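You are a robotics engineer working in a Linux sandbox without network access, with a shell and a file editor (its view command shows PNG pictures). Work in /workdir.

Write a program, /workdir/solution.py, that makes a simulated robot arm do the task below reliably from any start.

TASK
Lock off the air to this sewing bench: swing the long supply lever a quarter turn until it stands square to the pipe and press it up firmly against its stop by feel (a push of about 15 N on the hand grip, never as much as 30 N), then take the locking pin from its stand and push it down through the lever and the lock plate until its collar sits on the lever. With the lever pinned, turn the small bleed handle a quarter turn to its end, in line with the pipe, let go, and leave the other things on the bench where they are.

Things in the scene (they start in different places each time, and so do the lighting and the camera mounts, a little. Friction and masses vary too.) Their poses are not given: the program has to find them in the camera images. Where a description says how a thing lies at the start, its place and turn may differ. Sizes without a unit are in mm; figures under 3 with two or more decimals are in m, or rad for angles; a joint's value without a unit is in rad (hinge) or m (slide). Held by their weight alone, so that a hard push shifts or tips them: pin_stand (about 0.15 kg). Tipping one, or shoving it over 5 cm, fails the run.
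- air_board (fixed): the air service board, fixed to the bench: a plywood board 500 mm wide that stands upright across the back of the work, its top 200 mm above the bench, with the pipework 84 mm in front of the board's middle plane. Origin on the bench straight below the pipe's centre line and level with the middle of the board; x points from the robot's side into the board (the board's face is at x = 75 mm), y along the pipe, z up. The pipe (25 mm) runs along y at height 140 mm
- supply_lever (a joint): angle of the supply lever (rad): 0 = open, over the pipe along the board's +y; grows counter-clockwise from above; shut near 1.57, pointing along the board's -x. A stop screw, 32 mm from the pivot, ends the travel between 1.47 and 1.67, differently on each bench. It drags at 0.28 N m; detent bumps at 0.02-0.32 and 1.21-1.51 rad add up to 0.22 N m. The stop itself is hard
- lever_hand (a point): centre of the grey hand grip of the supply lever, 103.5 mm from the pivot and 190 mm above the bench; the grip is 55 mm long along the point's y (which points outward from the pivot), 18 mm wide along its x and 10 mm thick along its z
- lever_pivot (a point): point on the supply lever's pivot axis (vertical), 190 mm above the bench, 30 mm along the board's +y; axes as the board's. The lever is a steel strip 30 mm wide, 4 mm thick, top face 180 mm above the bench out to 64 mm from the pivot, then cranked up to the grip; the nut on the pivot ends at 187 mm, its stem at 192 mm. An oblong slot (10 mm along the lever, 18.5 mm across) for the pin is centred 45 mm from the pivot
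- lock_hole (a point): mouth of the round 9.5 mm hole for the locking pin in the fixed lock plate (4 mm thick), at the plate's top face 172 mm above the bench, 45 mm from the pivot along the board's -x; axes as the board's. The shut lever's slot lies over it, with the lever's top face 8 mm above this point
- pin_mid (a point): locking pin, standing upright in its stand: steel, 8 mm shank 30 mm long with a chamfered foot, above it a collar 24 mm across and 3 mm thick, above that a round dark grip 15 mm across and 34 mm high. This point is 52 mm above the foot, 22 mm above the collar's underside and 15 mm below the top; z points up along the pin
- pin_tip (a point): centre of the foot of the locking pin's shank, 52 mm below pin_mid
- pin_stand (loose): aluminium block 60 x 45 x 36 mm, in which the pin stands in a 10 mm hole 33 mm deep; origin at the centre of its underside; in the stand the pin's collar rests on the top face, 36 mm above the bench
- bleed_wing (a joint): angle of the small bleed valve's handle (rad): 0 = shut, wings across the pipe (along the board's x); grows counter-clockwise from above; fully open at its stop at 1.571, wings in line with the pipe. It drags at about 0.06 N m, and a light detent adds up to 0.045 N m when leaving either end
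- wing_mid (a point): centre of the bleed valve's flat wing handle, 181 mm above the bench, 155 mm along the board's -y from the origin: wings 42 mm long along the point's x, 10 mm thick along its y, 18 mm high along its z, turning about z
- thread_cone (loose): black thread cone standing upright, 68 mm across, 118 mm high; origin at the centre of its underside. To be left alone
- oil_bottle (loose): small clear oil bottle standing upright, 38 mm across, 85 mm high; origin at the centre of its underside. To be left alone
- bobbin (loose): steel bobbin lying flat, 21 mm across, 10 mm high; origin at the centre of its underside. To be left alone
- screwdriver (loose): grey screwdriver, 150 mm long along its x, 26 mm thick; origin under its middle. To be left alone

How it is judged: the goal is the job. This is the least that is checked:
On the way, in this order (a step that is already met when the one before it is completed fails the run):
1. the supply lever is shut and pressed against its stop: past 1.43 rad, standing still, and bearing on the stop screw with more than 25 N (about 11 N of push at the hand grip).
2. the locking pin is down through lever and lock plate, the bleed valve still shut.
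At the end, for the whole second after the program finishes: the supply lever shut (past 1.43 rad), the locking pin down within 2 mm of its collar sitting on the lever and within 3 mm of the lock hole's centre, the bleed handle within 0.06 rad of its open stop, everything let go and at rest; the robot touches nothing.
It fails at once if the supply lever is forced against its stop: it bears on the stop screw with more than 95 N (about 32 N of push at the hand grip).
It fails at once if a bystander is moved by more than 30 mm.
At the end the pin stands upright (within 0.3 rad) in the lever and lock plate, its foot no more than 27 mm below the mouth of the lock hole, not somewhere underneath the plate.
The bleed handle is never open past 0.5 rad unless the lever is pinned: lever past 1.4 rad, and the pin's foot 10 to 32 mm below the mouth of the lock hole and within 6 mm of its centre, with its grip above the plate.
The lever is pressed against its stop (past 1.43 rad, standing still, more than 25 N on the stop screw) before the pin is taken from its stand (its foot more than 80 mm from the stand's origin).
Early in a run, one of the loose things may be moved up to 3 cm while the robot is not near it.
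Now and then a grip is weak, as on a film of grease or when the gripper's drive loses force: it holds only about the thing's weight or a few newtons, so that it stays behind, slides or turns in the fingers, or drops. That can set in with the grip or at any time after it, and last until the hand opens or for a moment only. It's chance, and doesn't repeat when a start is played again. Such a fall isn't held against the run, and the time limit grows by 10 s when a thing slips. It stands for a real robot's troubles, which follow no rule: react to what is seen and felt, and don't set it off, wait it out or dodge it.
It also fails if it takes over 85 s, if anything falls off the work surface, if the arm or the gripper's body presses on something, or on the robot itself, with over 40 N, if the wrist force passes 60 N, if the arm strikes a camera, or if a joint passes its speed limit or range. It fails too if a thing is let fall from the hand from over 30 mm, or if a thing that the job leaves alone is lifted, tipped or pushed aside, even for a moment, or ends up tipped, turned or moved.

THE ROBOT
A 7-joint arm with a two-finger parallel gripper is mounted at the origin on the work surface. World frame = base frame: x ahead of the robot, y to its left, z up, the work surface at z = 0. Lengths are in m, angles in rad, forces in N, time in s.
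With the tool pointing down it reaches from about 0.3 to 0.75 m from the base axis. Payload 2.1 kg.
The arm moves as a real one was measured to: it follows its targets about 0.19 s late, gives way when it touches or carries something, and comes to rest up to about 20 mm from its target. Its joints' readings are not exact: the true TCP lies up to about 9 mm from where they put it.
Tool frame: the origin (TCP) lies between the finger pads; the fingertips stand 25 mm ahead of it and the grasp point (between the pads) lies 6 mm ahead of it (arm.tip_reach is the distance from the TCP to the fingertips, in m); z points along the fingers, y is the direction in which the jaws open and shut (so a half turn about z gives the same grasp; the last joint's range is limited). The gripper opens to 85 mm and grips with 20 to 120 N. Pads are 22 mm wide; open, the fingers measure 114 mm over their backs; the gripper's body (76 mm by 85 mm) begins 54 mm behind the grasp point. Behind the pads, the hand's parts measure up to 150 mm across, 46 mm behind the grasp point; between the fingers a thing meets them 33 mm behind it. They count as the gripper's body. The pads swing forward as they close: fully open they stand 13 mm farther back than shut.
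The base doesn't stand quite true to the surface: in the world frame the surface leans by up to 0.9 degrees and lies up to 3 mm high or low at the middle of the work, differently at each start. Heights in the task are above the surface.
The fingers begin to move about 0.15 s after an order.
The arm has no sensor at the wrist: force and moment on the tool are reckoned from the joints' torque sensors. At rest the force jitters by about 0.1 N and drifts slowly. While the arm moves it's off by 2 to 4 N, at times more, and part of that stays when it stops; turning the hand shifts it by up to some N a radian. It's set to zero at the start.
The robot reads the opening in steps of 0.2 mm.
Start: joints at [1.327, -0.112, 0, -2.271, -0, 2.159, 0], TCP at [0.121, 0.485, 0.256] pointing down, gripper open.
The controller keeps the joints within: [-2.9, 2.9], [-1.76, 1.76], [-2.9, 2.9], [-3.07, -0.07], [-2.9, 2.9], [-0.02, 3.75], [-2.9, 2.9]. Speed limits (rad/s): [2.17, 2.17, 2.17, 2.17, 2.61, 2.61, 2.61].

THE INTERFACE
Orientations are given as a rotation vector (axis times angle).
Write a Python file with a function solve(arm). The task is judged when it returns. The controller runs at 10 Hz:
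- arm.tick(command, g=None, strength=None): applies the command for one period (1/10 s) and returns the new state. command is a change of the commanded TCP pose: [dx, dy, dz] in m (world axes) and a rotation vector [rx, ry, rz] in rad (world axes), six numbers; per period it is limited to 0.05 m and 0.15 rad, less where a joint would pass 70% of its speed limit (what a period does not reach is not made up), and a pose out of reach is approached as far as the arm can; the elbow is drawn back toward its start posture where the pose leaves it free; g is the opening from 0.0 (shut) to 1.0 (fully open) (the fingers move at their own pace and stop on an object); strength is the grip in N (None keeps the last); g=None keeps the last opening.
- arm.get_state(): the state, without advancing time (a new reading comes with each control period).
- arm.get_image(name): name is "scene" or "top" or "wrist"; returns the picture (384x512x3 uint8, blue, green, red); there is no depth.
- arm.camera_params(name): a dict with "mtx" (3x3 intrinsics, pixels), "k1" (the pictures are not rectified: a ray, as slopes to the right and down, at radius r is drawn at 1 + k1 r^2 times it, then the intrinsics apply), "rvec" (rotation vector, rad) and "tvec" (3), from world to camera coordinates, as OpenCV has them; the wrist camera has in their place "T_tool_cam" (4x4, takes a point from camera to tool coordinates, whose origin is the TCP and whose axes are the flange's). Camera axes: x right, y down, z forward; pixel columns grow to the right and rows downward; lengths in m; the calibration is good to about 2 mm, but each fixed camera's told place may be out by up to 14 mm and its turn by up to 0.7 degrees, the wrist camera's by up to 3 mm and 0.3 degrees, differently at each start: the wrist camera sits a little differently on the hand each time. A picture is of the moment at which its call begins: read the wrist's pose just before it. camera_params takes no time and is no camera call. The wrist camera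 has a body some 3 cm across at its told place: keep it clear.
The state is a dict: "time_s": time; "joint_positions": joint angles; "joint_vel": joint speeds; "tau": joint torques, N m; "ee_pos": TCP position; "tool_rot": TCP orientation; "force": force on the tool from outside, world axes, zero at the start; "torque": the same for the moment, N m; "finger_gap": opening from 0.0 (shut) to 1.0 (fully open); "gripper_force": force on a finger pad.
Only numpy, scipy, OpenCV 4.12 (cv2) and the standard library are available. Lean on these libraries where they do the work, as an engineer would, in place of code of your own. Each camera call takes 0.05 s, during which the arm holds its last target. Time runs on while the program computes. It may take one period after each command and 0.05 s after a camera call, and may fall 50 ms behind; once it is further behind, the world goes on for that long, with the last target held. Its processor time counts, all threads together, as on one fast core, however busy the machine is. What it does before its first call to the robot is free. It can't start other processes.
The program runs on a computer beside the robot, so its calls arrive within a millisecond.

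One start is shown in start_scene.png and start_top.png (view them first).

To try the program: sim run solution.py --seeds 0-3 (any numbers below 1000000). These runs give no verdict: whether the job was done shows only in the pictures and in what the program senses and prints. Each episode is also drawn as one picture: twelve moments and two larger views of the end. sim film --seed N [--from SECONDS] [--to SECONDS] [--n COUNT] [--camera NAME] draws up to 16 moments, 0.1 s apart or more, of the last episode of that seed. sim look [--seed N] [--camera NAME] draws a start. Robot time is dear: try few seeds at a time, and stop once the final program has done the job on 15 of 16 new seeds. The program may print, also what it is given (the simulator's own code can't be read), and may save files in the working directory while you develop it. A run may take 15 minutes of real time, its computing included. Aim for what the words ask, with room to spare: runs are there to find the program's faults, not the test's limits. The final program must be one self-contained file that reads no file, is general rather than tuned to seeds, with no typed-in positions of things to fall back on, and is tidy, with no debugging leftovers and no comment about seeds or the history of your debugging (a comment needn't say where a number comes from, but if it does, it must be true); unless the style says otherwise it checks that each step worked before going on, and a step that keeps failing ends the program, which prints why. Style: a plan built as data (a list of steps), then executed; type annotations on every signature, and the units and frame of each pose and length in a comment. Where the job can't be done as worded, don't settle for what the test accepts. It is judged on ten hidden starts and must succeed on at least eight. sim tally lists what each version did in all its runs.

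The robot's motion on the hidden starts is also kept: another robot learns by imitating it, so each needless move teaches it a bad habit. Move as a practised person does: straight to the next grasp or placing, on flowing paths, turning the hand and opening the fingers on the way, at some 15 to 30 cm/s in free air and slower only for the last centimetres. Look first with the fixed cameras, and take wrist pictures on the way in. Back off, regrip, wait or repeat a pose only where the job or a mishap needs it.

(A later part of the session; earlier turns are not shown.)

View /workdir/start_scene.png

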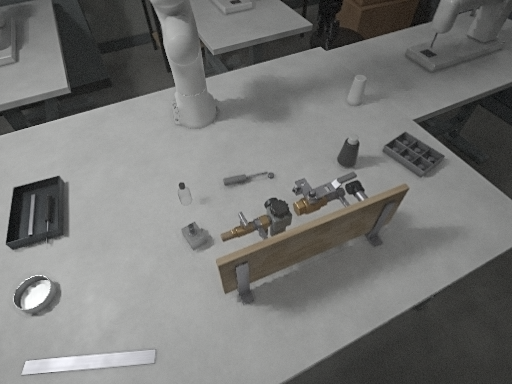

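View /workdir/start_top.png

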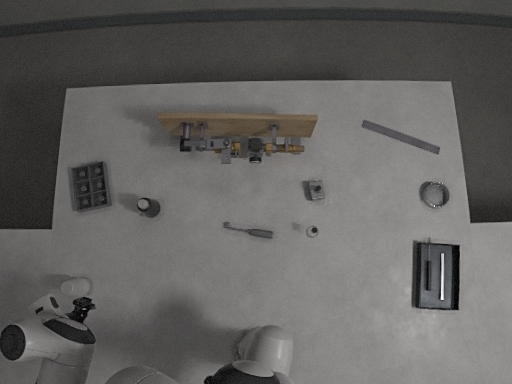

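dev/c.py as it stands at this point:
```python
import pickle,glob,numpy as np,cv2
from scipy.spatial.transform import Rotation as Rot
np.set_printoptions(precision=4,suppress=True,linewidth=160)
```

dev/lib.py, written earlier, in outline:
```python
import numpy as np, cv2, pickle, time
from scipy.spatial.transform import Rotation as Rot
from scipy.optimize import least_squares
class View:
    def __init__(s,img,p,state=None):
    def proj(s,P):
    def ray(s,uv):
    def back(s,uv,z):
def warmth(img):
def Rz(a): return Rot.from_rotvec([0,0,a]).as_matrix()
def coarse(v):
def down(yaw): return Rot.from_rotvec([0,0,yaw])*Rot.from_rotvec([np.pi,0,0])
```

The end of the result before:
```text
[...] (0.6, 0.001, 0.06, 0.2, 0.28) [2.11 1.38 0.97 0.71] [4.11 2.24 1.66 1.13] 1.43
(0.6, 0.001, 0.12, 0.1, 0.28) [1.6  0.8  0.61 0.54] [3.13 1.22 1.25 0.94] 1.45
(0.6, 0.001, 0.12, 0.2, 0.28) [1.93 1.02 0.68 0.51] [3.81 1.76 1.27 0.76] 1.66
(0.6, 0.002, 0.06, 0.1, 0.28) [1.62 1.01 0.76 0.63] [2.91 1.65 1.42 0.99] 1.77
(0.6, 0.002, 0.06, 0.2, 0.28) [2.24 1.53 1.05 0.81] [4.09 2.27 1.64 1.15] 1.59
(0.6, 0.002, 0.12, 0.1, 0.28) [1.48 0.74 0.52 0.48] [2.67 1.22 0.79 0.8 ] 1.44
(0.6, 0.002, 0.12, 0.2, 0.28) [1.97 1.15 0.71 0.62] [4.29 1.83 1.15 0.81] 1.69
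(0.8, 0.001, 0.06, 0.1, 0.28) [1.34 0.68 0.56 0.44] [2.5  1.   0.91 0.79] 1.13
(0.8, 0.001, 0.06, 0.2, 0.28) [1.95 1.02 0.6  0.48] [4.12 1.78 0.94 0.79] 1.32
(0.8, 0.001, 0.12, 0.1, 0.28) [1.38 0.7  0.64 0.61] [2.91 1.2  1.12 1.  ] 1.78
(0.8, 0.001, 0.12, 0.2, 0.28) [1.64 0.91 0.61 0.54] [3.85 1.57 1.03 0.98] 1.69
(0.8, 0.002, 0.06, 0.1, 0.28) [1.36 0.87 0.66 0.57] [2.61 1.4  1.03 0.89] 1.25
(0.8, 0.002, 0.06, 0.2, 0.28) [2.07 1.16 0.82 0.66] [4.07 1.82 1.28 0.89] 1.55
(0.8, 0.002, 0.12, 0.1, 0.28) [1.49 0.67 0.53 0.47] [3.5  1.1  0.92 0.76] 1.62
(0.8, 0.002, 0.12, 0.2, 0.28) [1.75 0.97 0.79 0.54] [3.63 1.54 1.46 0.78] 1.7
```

```bash
cd /workdir/dev; cat > t7.py <<'E'
from c import *
from lib import *
ds=[pickle.load(open(f,'rb')) for f in sorted(glob.glob('../data/p1_*'))]
z=lambda im,f:cv2.resize(im,None,fx=f,fy=f,interpolation=cv2.INTER_CUBIC)
cv2.imwrite('/tmp/a.png',np.vstack([z(ds[0]['im'][15][1][150:384],3.5),z(ds[1]['im'][16][1][100:340],3.5)]))
g=lambda im:(255*(im/255.)**.5).astype(np.uint8)
cv2.imwrite('/tmp/b.png',np.vstack([z(g(ds[0]['wrist'][230:384]),3.5),z(g(ds[1]['wrist'][230:384]),3.5),z(g(ds[1]['im'][5][1][230:384]),3.5)]))
E
python3 t7.py
```

View /tmp/a.png

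View /tmp/b.png

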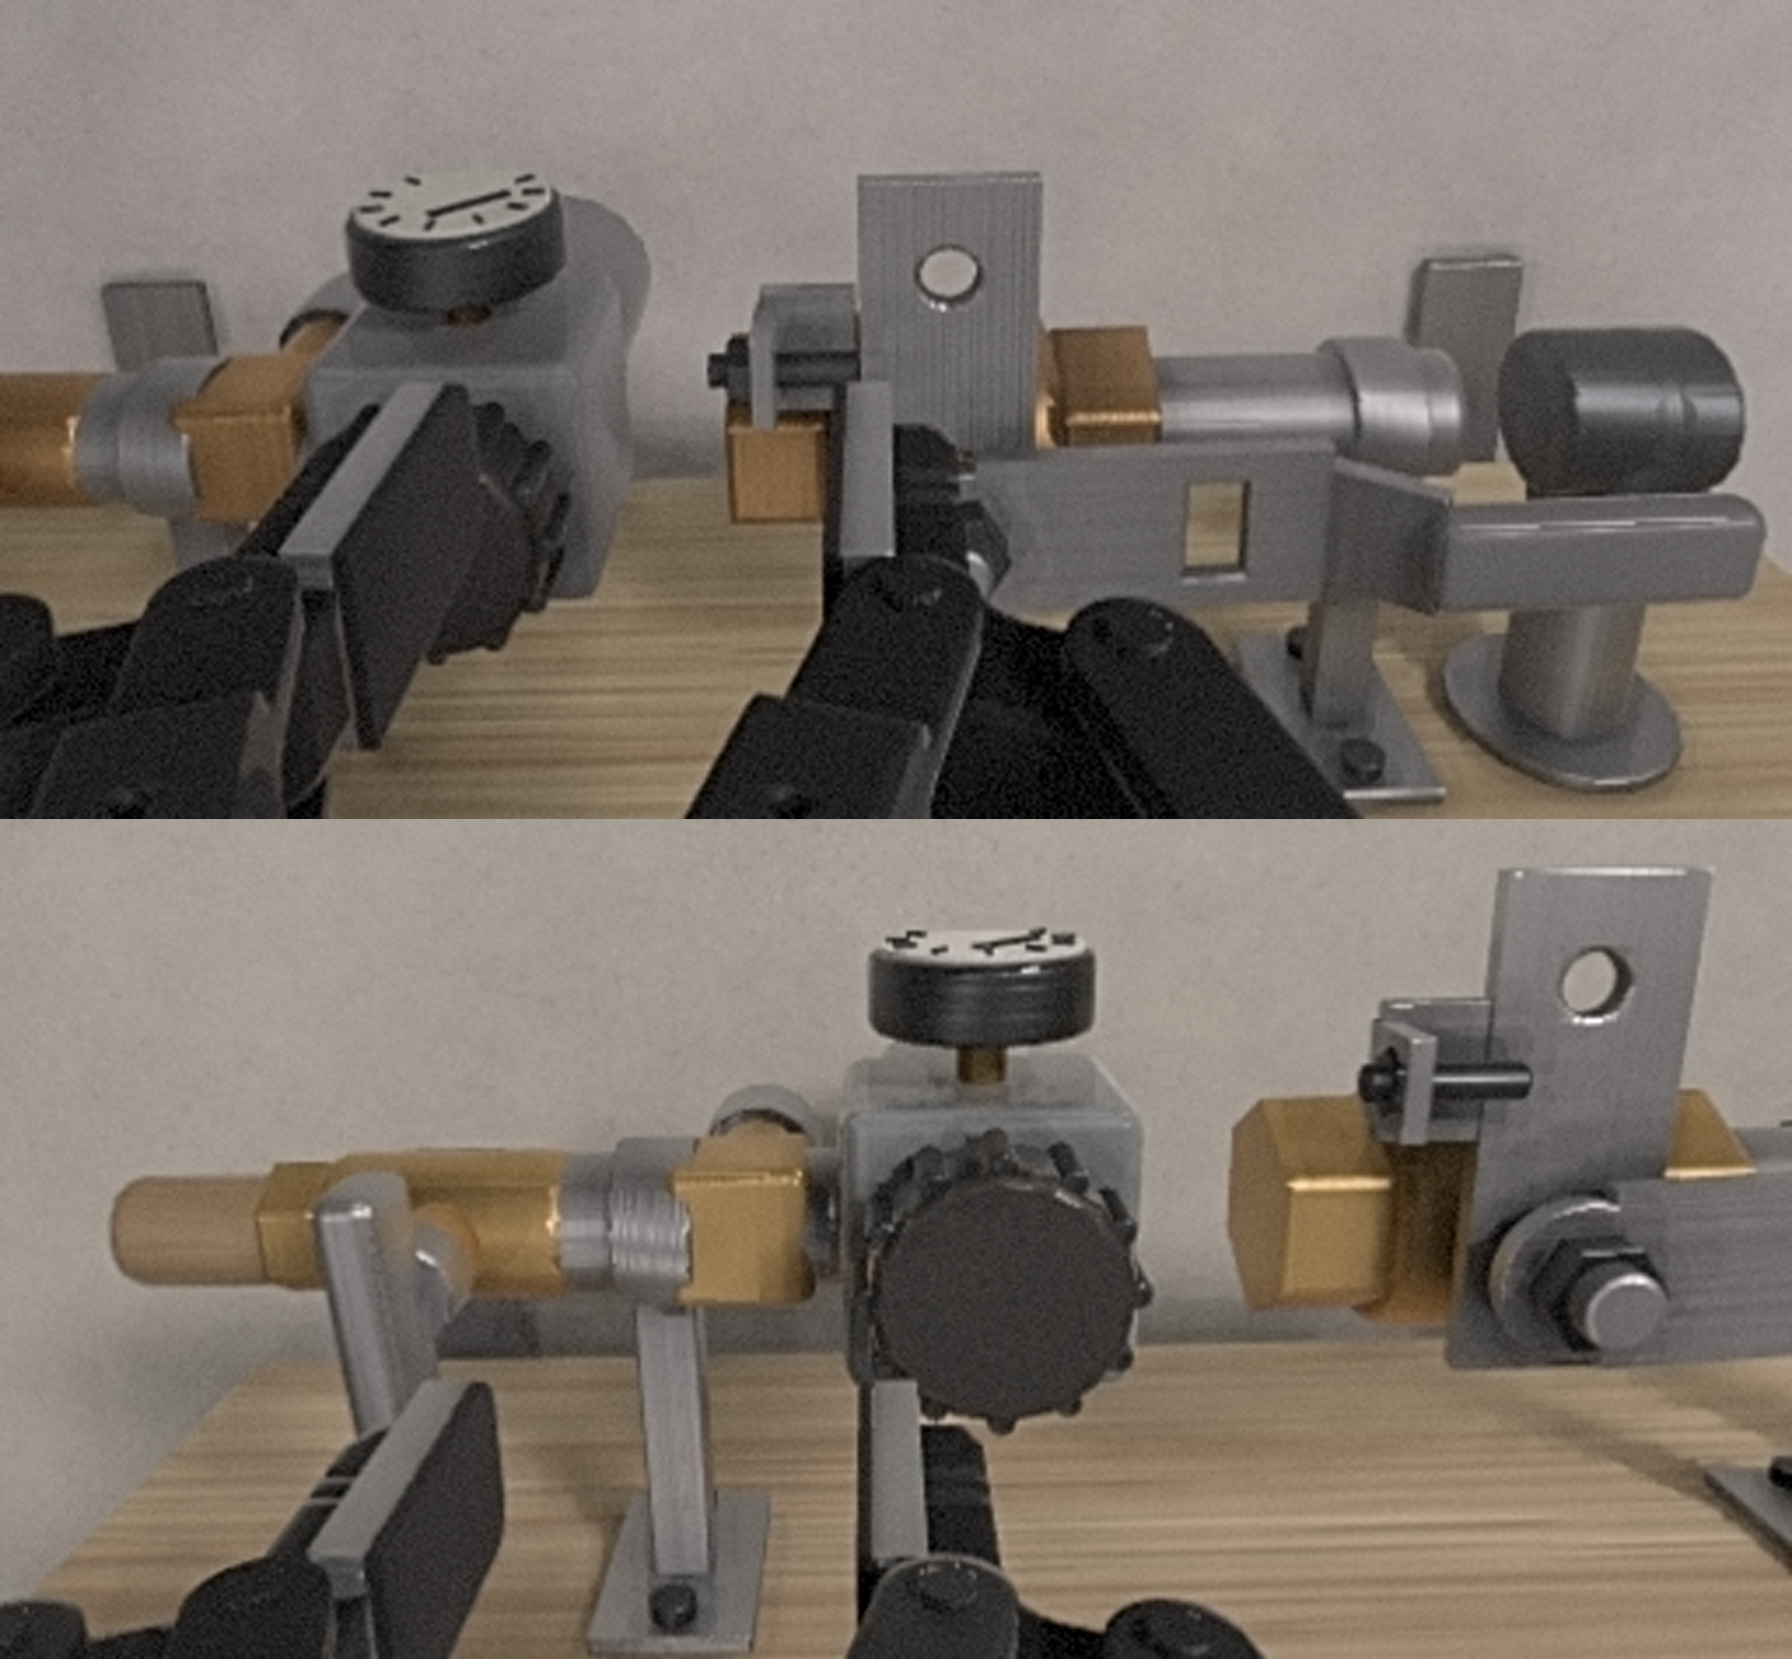

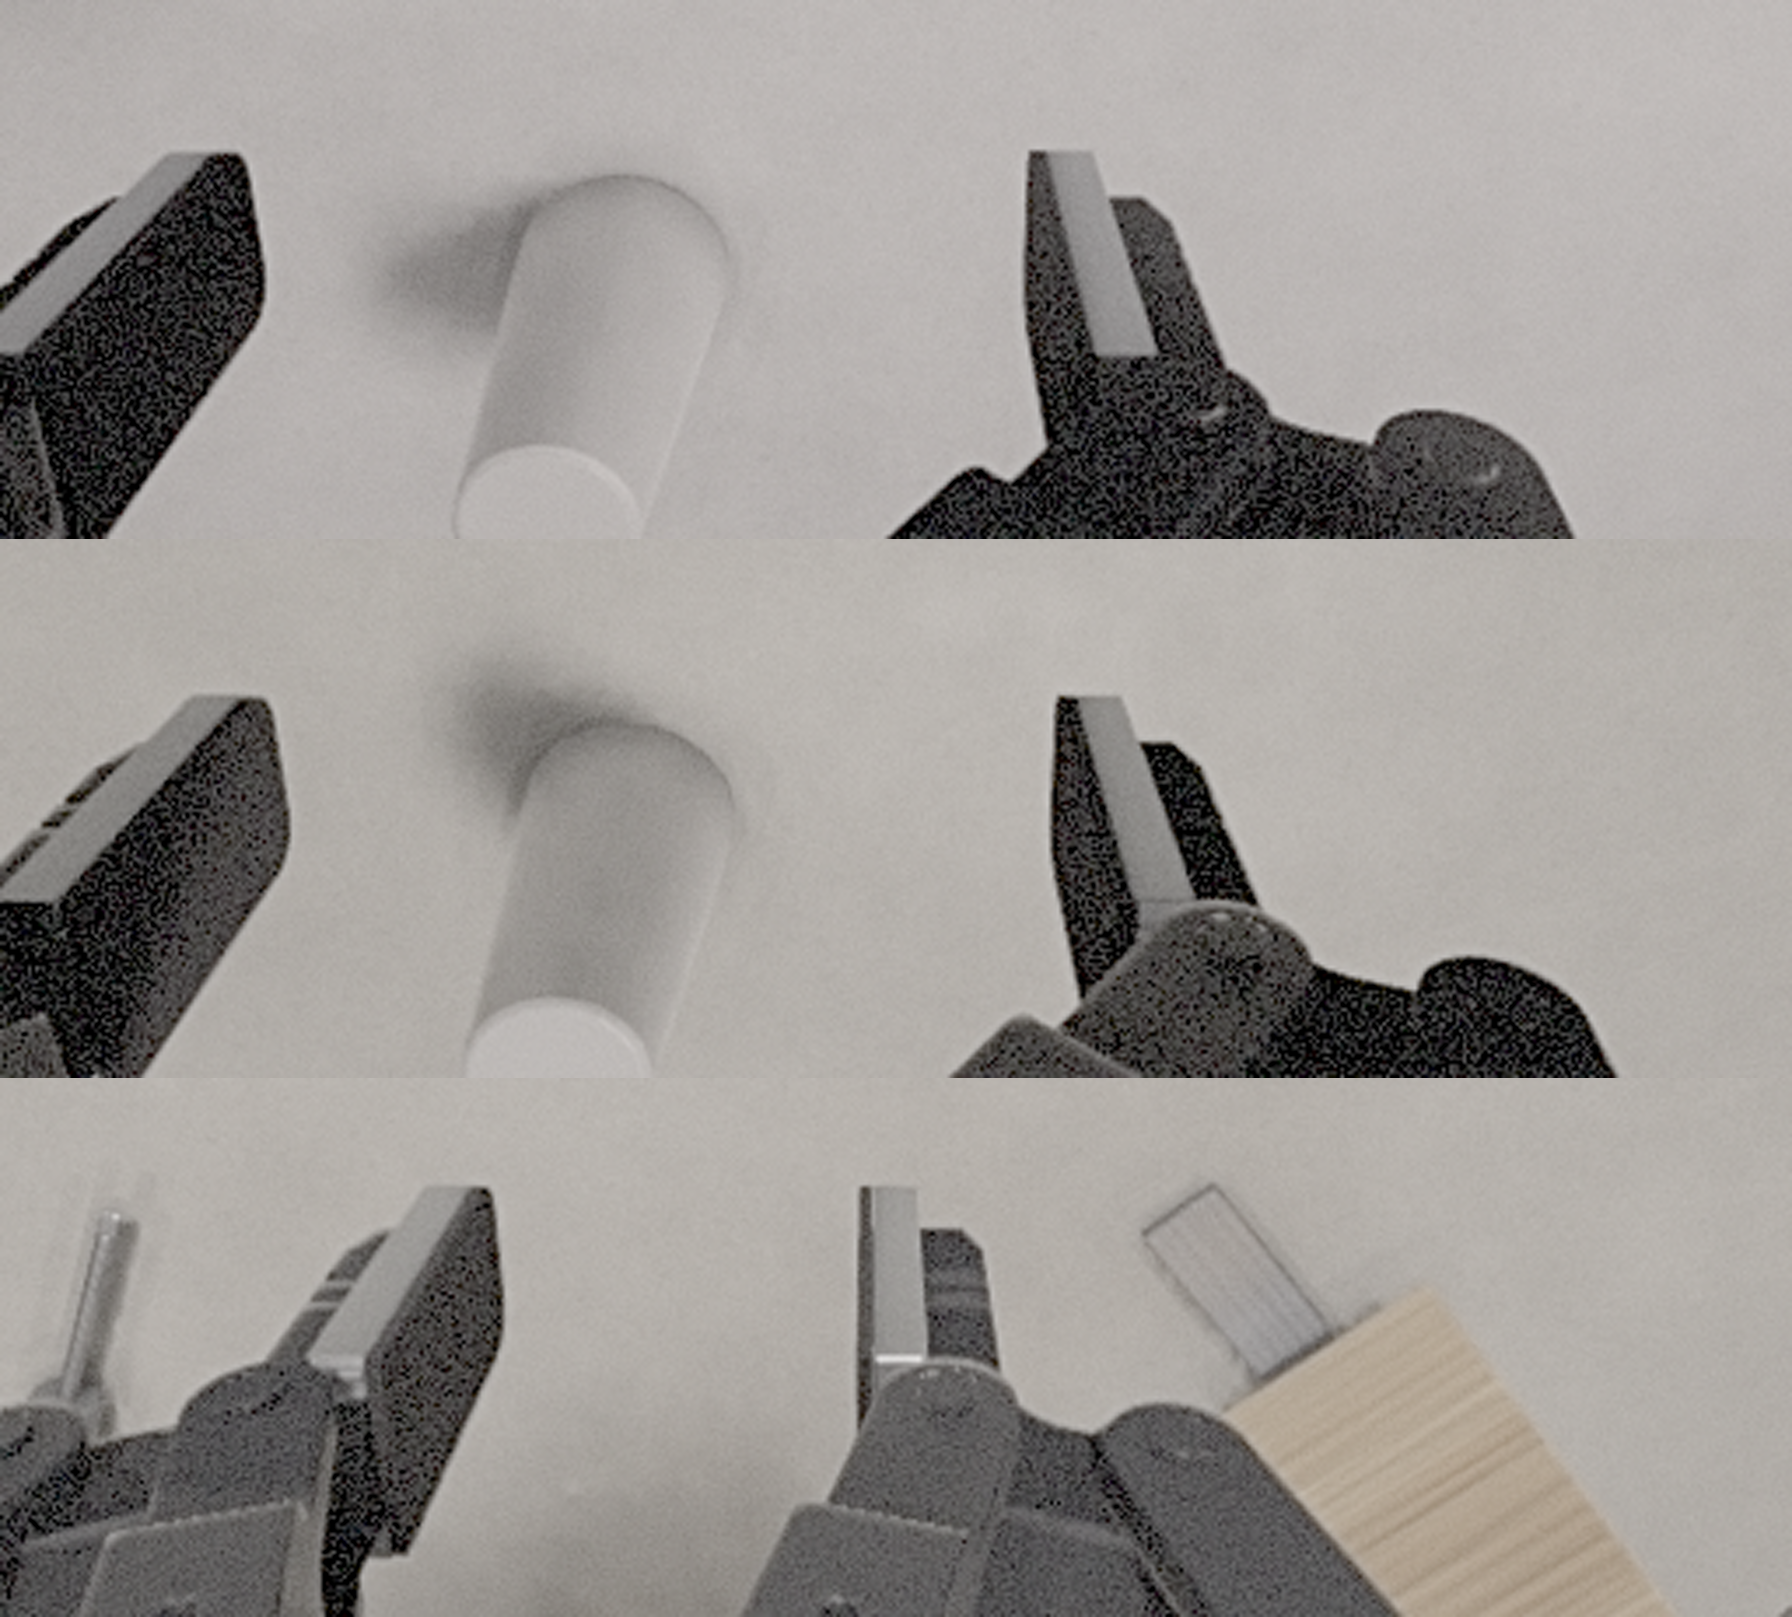

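```bash
cd /workdir/dev; cat > t8.py <<'E'
from c import *
from lib import *
ds=[pickle.load(open(f,'rb')) for f in sorted(glob.glob('../data/p1_*'))]
for d in ds:
    v=View(d['wrist'],d['wrist_p'],dict(tool_rot=np.zeros(3),ee_pos=np.zeros(3)))
    print(v.proj(np.array([[x,y,.012] for y in(.0425,-.0425) for x in(-.011,.011)])))
    g=cv2.GaussianBlur(cv2.cvtColor(d['wrist'],cv2.COLOR_BGR2GRAY),(0,0),.6)
    print(g[271:279,55:82:3]);print(g[271:279,300:324:3])
    # manual pose from points
def ortho(v,o,yaw,z,x0,x1,y0,y1,sc=5000):
    X,Y=np.meshgrid(np.arange(x0,x1,1/sc),np.arange(y0,y1,1/sc),indexing='ij')
    P=np.stack([X,Y,X*0+z],-1)@Rz(yaw).T+o;uv=v.proj(P).astype(np.float32)
    im=cv2.remap(v.img,uv[...,0],uv[...,1],cv2.INTER_CUBIC)
    for x in np.arange(np.ceil(x0*100),x1*100):
        r=int((x/100-x0)*sc);im[r,::6]=(0,255,0);cv2.putText(im,'%d'%(x*10),(0,r),0,.4,(0,0,255))
    for y in np.arange(np.ceil(y0*100),y1*100):
        r=int((y/100-y0)*sc);im[::6,r]=(0,255,0);cv2.putText(im,'%d'%(y*10),(r,12),0,.4,(0,0,255))
    return im
d=ds[1];V=[View(im,d['wrist_p'],s) for s,im,_ in d['im']]
def tri(obs):
    A=0;b=0
    for i,uv in obs:
        r=V[i].ray([uv])[0];r/=np.linalg.norm(r);M=np.eye(3)-np.outer(r,r);A=A+M;b=b+M@V[i].c
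    return np.linalg.solve(A,b)
h=tri([(12,(706-512,990-768)),(15,(316,1331-1152)),(16,(968-512,1298-1152))]);print(h)
print(tri([(12,(706-512,990-768)),(8,(662-512,736-384))]))
yaw=d['board'][1];o=h-Rz(yaw)@[-.045,.03,.172];print(o,d['board'])
cv2.imwrite('/tmp/a.png',np.vstack([ortho(V[i],o,yaw,z,-.085,.04,-.2,.19) for i,z in((15,.172),(15,.18),(16,.172))]))
E
python3 t8.py
```

View /tmp/a.png

```text
[[ 75.838  262.3635]
 [ 83.8531 311.4056]
 [297.283  262.4083]
 [295.1638 311.6055]]
[[131 130 130 130 127 123 125 123 123]
 [125 126 121 115 119 126 121 123 123]
 [ 99  96  78  70  79 127 121 124 124]
 [ 73  61  27  18  25 122 123 125 124]
 [ 68  36   7   6   4 107 125 126 125]
 [ 71  18   5   3   2  84 129 125 125]
 [ 69   9  14   3   6  60 129 125 124]
 [ 56   8  10   2   6  41 129 127 123]]
[[137 134 136 135 133 136 134 136]
 [126 124 127 129 129 135 135 136]
 [ 92 100 107 106 121 133 134 135]
 [ 71  85  93  94 112 133 133 133]
 [ 69  85  92  93 104 135 133 132]
 [ 66  86  92  94 101 135 134 132]
 [ 60  85  92  94  99 133 134 132]
 [ 53  83  94  91  94 134 133 133]]
[[ 75.8437 262.3642]
 [ 83.8585 311.4063]
 [297.2889 262.409 ]
 [295.1694 311.6062]]
[[122 123 124 125 125 121 120 120 120]
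 [126 125 126 125 125 124 123 122 120]
 [124 125 123 122 121 122 124 123 120]
 [105 101 100  99  95  98 104 122 121]
 [ 81  77  77  73  59  47  57 107 123]
 [ 71  73  72  68  34  13  23  78 124]
 [ 73  73  70  68  16   9  18  49 125]
 [ 74  72  70  60   5  17  15  28 128]]
[[135 139 138 134 137 135 134 134]
 [137 140 141 137 138 136 135 132]
 [137 133 135 135 134 133 131 134]
 [138  92 100 115 115 115 114 135]
 [136  26  37  71  81  86  87 133]
 [133   7   7  59  72  77  76 126]
 [130   8   7  60  75  79  78 115]
 [131   5   4  59  74  80  78 101]]
[0.5588 0.1101 0.1761]
[0.5584 0.1105 0.1833]
[0.597  0.0719 0.0041] (array([0.5998, 0.0752]), np.float32(-0.19729787))
```

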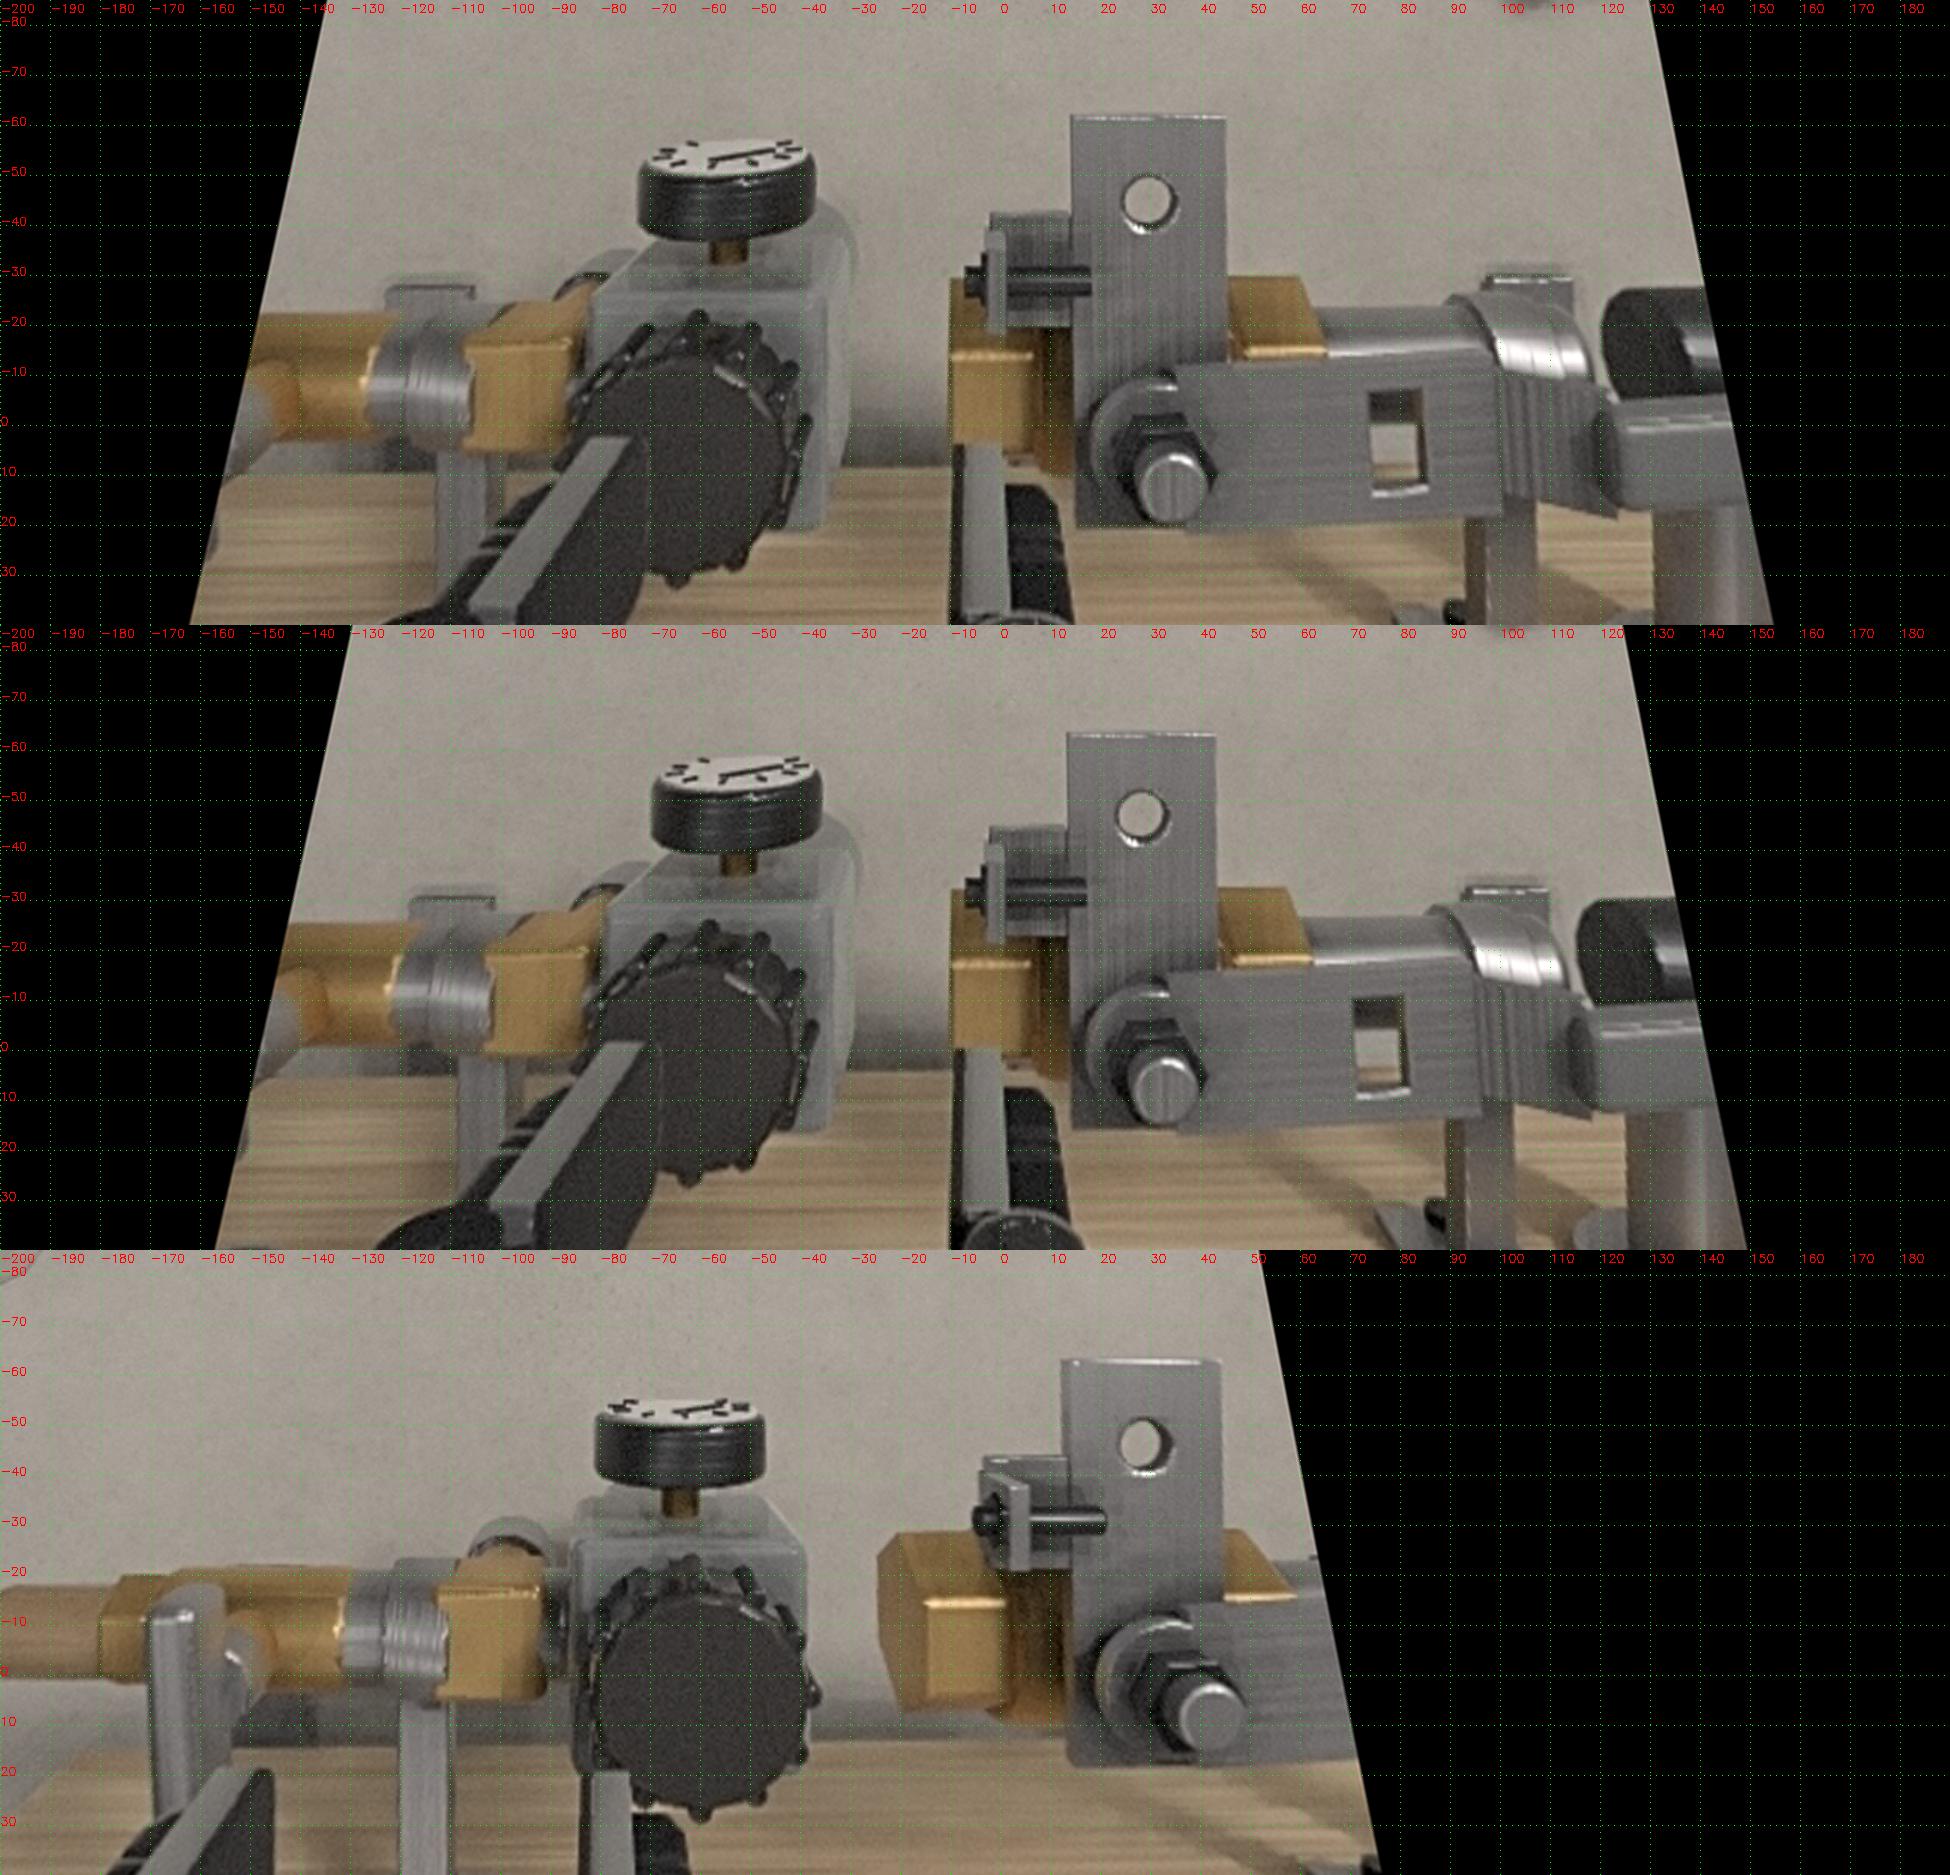

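```bash
cd /workdir; mkdir -p data/w; for s in $(seq 0 29); do f=$(sim look --seed $s --camera wrist | awk '{print $2}'); mv $f data/w/$s.png; done; cd dev; cat > t9.py <<'E'
from c import *
ims=[cv2.imread(f'../data/w/{s}.png') for s in range(30)]
g=lambda im:(255*(im/255.)**.6).astype(np.uint8)
t=[cv2.resize(g(np.hstack([i[255:384,0:100],i[255:384,280:370]])),None,fx=2,fy=2,interpolation=cv2.INTER_CUBIC) for i in ims]
cv2.imwrite('/tmp/a.png',np.vstack([np.hstack(t[r*5:r*5+5]) for r in range(6)]))
E
python3 t9.py
```

View /tmp/a.png

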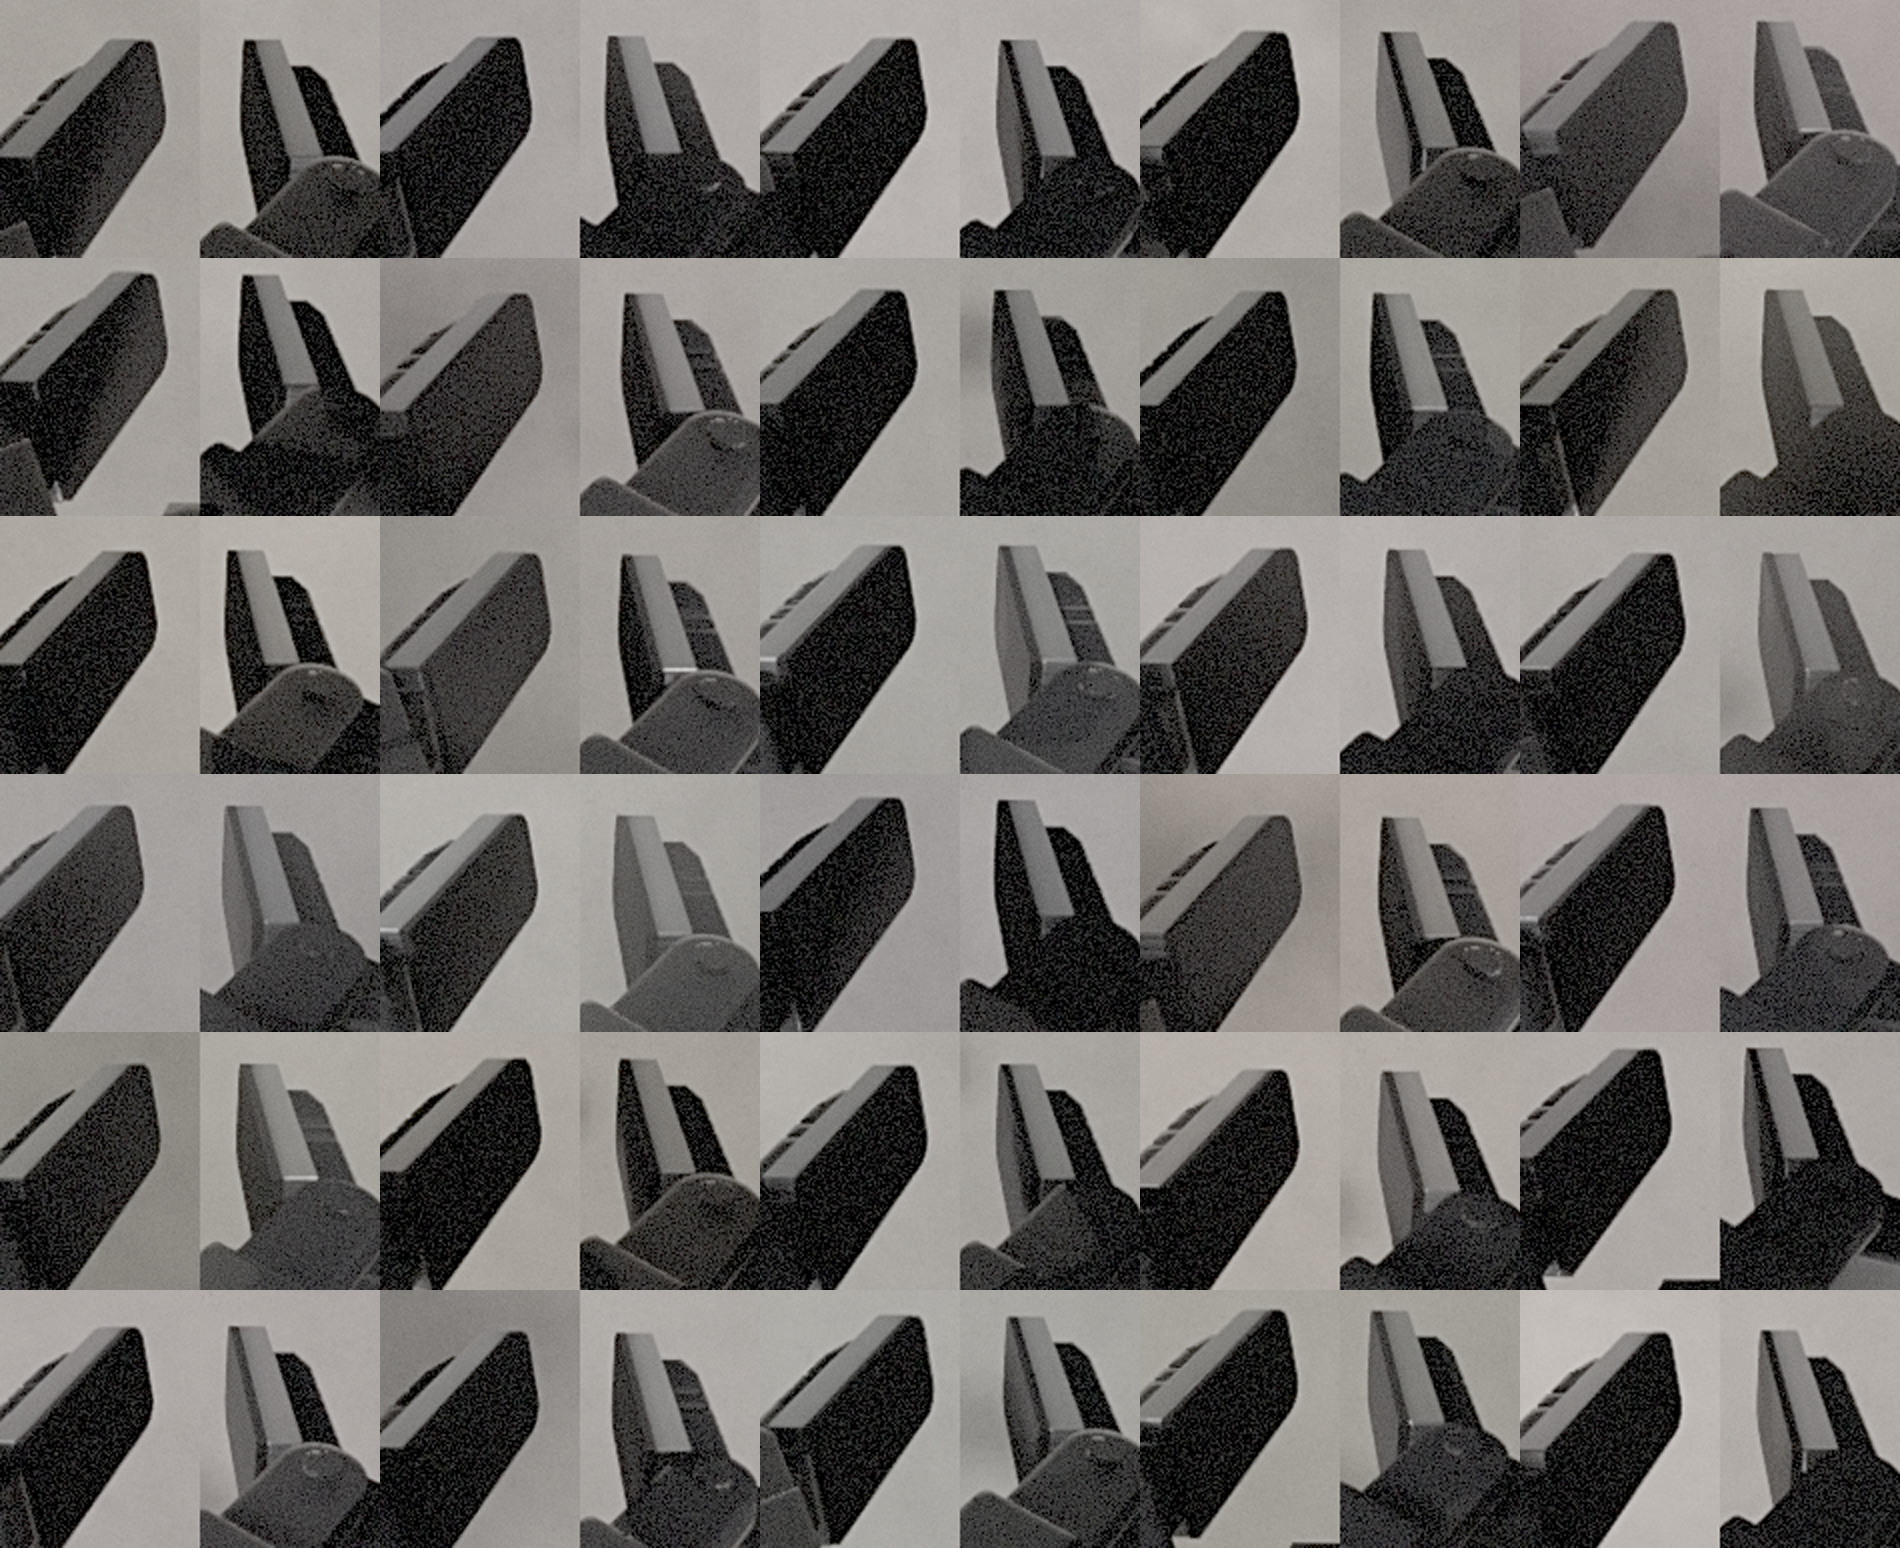

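```bash
cd /workdir/dev; cat > core.py <<'E'
from __future__ import annotations

import itertools
from dataclasses import dataclass, field
from typing import Any, Callable, Optional, Sequence

import cv2
import numpy as np
from scipy.optimize import least_squares
from scipy.spatial.transform import Rotation

Array = np.ndarray
MM = 1e-3
UP = np.array([0.0, 0.0, 1.0])


def transform(shift: Sequence[float] = (0, 0, 0), turn: Sequence[float] = (0, 0, 0)) -> Array:
    """4x4 pose from a shift (m) and a rotation vector (rad), both in the parent frame."""
    pose = np.eye(4)
    pose[:3, :3] = cv2.Rodrigues(np.array(turn, float))[0]
    pose[:3, 3] = shift
    return pose


def apply(pose: Array, points: Any) -> Array:
    """Points (m) taken from a pose's own frame to its parent frame."""
    return np.asarray(points) @ pose[:3, :3].T + pose[:3, 3]


def box(x: Sequence[float], y: Sequence[float], z: Sequence[float], fillet: float = 0.0) -> Array:
    """Corners (m) of a box given by its extents and edge radius (mm)."""
    corners = np.array(list(itertools.product(x, y, z)), float)
    if fillet:
        out = np.sign(corners - corners.mean(0))
        ways = np.array(list(itertools.product((0, 1), repeat=3))[1:])
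        ways = ways / np.linalg.norm(ways, axis=1, keepdims=True)
        corners = (corners[:, None] + fillet * out[:, None] * (ways - 1)).reshape(-1, 3)
    return corners * MM


def cylinder(axis: int, centre: Sequence[float], radius: float, ends: Sequence[float]) -> Array:
    """Rim points (m) of a cylinder along an axis; centre holds the other two coordinates (all mm)."""
    angle = np.linspace(0, 2 * np.pi, 32, endpoint=False)
    ring = np.c_[np.cos(angle), np.sin(angle)] * radius + centre
    return np.vstack([np.insert(ring, axis, end, axis=1) for end in ends]) * MM


@dataclass(frozen=True)
class Part:
    """A convex piece of a thing, whose outline is looked for in pictures."""
    cloud: Array         # corner points, m, in the frame of the part's body
    body: int = 0        # which of the thing's rigid bodies carries it
    weight: float = 1.0  # trust in its outline; 0 for a part that only hides others
    solid: bool = True   # False for an opening, which hides nothing


class View:
    """A picture with its camera's lens and pose (camera to world, m)."""

    def __init__(self, image: Array, params: dict, pose: Array) -> None:
        self.image, self.pose = image, pose
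        self.mtx, self.k1 = np.array(params["mtx"]), float(params["k1"])
        blue, green, red = cv2.split(cv2.GaussianBlur(image.astype(np.float32), (0, 0), 0.7))
        grey = (blue + green + red) / 3
        self.light = np.log(grey + 25)
        self.warmth = (red - blue) / (grey + 25)
        self.channels = cv2.merge([self.light, self.warmth])

    def project(self, points: Array) -> Array:
        """Pixels of world points (m)."""
        local = (points - self.pose[:3, 3]) @ self.pose[:3, :3]
        slope = local[..., :2] / np.maximum(local[..., 2:], 0.01)
        radius2 = np.minimum((slope ** 2).sum(-1, keepdims=True), 2.0)
        return slope * (1 + self.k1 * radius2) * self.mtx[0, 0] + self.mtx[:2, 2]

    def on_level(self, pixels: Array, height: float) -> Array:
        """World points (m) where the pixels' rays meet the level z = height (m)."""
        slope = cv2.undistortPoints(np.asarray(pixels, float).reshape(-1, 1, 2), self.mtx,
                                    np.array([self.k1, 0, 0, 0])).reshape(-1, 2)
        rays = np.c_[slope, np.ones(len(slope))] @ self.pose[:3, :3].T
        return self.pose[:3, 3] + rays * (height - self.pose[2, 3]) / rays[:, 2:]


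def sample(image: Array, pixels: Array) -> Array:
    """Image values at an (n, m, 2) array of pixels."""
    return cv2.remap(image, pixels.astype(np.float32), None, cv2.INTER_LINEAR, borderMode=cv2.BORDER_REPLICATE)


@dataclass
class Outline:
    """Points on the visible outlines of a thing's parts."""
    points: Array   # m, each in its body's frame
    bodies: Array
    parts: Array
    weights: Array
    pixels: Array
    normals: Array  # unit, in the picture, pointing out of the part


def outline(view: View, parts: Sequence[Part], poses: Sequence[Array], covers: Sequence[Array] = (),
            spacing: float = 4.0) -> Outline:
    """Sample the parts' outlines; covers (world points, m) and earlier parts hide later parts."""
    hidden = np.zeros(view.light.shape, np.uint8)
    hidden[:4] = hidden[-4:] = hidden[:, :4] = hidden[:, -4:] = 1

    def hide(hull: Array) -> None:
        corners = hull.round().astype(np.int32)
        cv2.fillConvexPoly(hidden, corners, 1)
        cv2.polylines(hidden, [corners], True, 1, 4)

    for cover in covers:
        hide(cv2.convexHull(view.project(cover).astype(np.float32))[:, 0])
    found = []
    for number, part in enumerate(parts):
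        pixels = view.project(apply(poses[part.body], part.cloud))
        hull = cv2.convexHull(pixels.astype(np.float32), returnPoints=False)[:, 0]
        ring = np.r_[hull, hull[0]]
        sides = np.diff(pixels[ring], axis=0)
        lengths = np.linalg.norm(sides, axis=1) + 1e-9
        run = np.r_[0, np.cumsum(lengths)]
        at = np.arange(spacing / 2, run[-1], max(spacing, run[-1] / 250))
        side = np.searchsorted(run, at) - 1
        share = ((at - run[side]) / lengths[side])[:, None]
        points = part.cloud[ring[side]] * (1 - share) + part.cloud[ring[side + 1]] * share
        seen = view.project(apply(poses[part.body], points))
        column, row = np.clip(seen.round(), 0, np.array(hidden.shape[::-1]) - 1).astype(int).T
        keep = (hidden[row, column] == 0) & (part.weight > 0)
        normals = (sides / lengths[:, None])[side][:, ::-1] * [1, -1]
        count = keep.sum()
        found.append((points[keep], np.full(count, part.body), np.full(count, number),
                      np.full(count, part.weight), seen[keep], normals[keep]))
        if part.solid:
            hide(pixels[hull])
    return Outline(*map(np.concatenate, zip(*found)))


def edge_profiles(view: View, line: Outline, reach: int) -> Array:
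    """Edge strength along each outline point's normal, at whole pixels from -reach to reach."""
    across = np.arange(-reach - 0.5, reach + 1)[None, :, None] * line.normals[:, None]
    along = 1.3 * line.normals[:, None, ::-1] * [1, -1]
    values = sum(sample(view.channels, line.pixels[:, None] + across + k * along) for k in (-1, 0, 1)) / 3
    return np.linalg.norm(np.diff(values, axis=1), axis=2)


def nearest_edges(view: View, line: Outline, reach: int) -> tuple[Array, Array]:
    """For each outline point the offset (px) of the likeliest edge along its normal, and its clarity (0..1)."""
    strength = edge_profiles(view, line, reach + 1)
    before, here, after = strength[:, :-2], strength[:, 1:-1], strength[:, 2:]
    offsets = np.arange(-reach, reach + 1)
    merit = np.sqrt(here) * (here >= before) * (here >= after) * np.exp(-(offsets / (1.2 * reach)) ** 2)
    best = np.arange(len(merit)), merit.argmax(1)
    bend = np.maximum(2 * here[best] - before[best] - after[best], 1e-6)
    fraction = np.clip((after[best] - before[best]) / (2 * bend), -0.5, 0.5)
    return offsets[best[1]] + fraction, np.clip((here[best] - 0.012) / 0.03, 0, 1) * (merit[best] > 0)
E
cat > cal_pad.py <<'E'
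from c import *
from core import *
d=pickle.load(open(sorted(glob.glob('../data/p1_*'))[0],'rb'));P=d['wrist_p'];T=np.array(P['T_tool_cam'])
V=[View(cv2.imread(f'../data/w/{s}.png'),P,T) for s in range(30)]
def meas(v):
    # lines in the picture: rough segments (u0,v0,u1,v1), found with sign: dark inside
    out=[]
    g=v.light
    def scan(p0,p1,n,R=12):
        t=np.linspace(0,1,12)[:,None];p=np.array(p0)*(1-t)+np.array(p1)*t;n=np.array(n,float);n/=np.linalg.norm(n)
        o=np.arange(-R,R+.1,.25);val=sample(np.exp(g),p[:,None]+o[None,:,None]*n);gr=val[:,4:]-val[:,:-4]
        # outermost strong edge
        res=[]
        for k in range(len(p)):
            i=np.nonzero(gr[k]>max(8,.4*gr[k].max()))[0]
            if not len(i): continue
            i=i[-1];lo=max(i-10,0);w=np.maximum(gr[k,lo:i+6]-3,0)**2;res.append(p[k]+n*(w@o[2:-2][lo:i+6])/w.sum())
        return np.array(res)
    a=scan((78,284),(81,302),(1,0));b=scan((299,284),(298,308),(-1,0));ua=a[0,0]-78;ub=b[0,0]-299
    c=scan((64+ua,270),(71+ua,270),(0,-1));e=scan((303+ub,270),(309+ub,270),(0,-1));dv=np.median(c[:,1])-270
    a=scan((78+ua,280+dv),(81+ua,300+dv),(1,0),4);b=scan((299+ub,280+dv),(298+ub,305+dv),(-1,0),4)
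    f=scan((70+ua,326+dv),(45+ua,360+dv),(1,.7),6);h=scan((299+ub,324+dv),(302+ub,340+dv),(-1,0),4)
    return a,b,c,e,f,h
M=[meas(v) for v in V]
def lines(G):
    g,zt,wn,wf=G
    return [((0,g,zt),(1,0,0)),((0,-g,zt),(1,0,0)),((-wn,g,zt),(0,1,0)),((-wn,-g,zt),(0,1,0)),((wf,g,0),(0,0,1)),((wf,-g,0),(0,0,1))]
def res1(G,x,m,v):
    pose=transform(x[:3]*MM)@T@transform(turn=x[3:]*1e-3);v.pose=pose;r=[]
    for (p,t),o in zip(lines(G),m):
        ray=v.on_level(o,0.01)-pose[:3,3];ray/=np.linalg.norm(ray,axis=1)[:,None]
        n=np.cross(np.array(p)*MM-pose[:3,3],t);n/=np.linalg.norm(n);r.append(ray@n*380)
    return np.concatenate(r+[x[:3]/1.7*.5,x[3:]/3*.5])
for fixg in (False,True):
  def res(z):
    G=z[:4].copy()
    if fixg:G[0]=42.5
    return np.concatenate([res1(G,z[4+6*i:10+6*i],M[i],V[i]) for i in range(30)])
  r=least_squares(res,np.r_[42.5,12,11,11,np.zeros(180)],loss='soft_l1',f_scale=.4,max_nfev=15)
  X=r.x[4:].reshape(-1,6);print(r.x[:4],np.median(abs(r.fun)),X.mean(0),X.std(0),X.min(0),X.max(0),sep='\n')
print(X[:8].round(2))
E
python3 cal_pad.py
```

```text
[42.6402 10.0773  8.5111 10.9567]
0.10871091145801998
[-0.0761 -0.05    0.0574  0.019  -0.0284 -0.1095]
[1.2588 1.1387 1.2773 0.2097 0.2504 0.4894]
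[-2.099  -2.6723 -2.7598 -0.4628 -0.4677 -0.9662]
[2.4299 1.904  1.9769 0.3416 0.5185 0.7708]
[42.5     9.662   8.7373 10.6624]
0.11429755096340011
[-0.0622  0.0311  0.0754  0.0154 -0.0129 -0.027 ]
[1.2326 1.1063 1.199  0.1952 0.1873 0.1697]
[-1.9474 -2.3863 -2.6026 -0.4286 -0.3383 -0.3641]
[2.4245 1.7679 1.8883 0.3023 0.4467 0.3059]
[[-1.11  1.2   0.84  0.21 -0.16  0.13]
 [-0.88 -1.68  0.17  0.11  0.29  0.14]
 [-1.82  0.61 -0.62  0.17 -0.21 -0.14]
 [ 0.57  0.34  0.91  0.01  0.01  0.02]
 [ 0.77  0.34 -2.6  -0.32 -0.11  0.09]
 [ 2.42  0.96 -1.69 -0.43 -0.23 -0.26]
 [ 0.24  1.17  1.74  0.12 -0.09  0.14]
 [ 0.16 -0.51  0.23 -0.01  0.11  0.04]]
```

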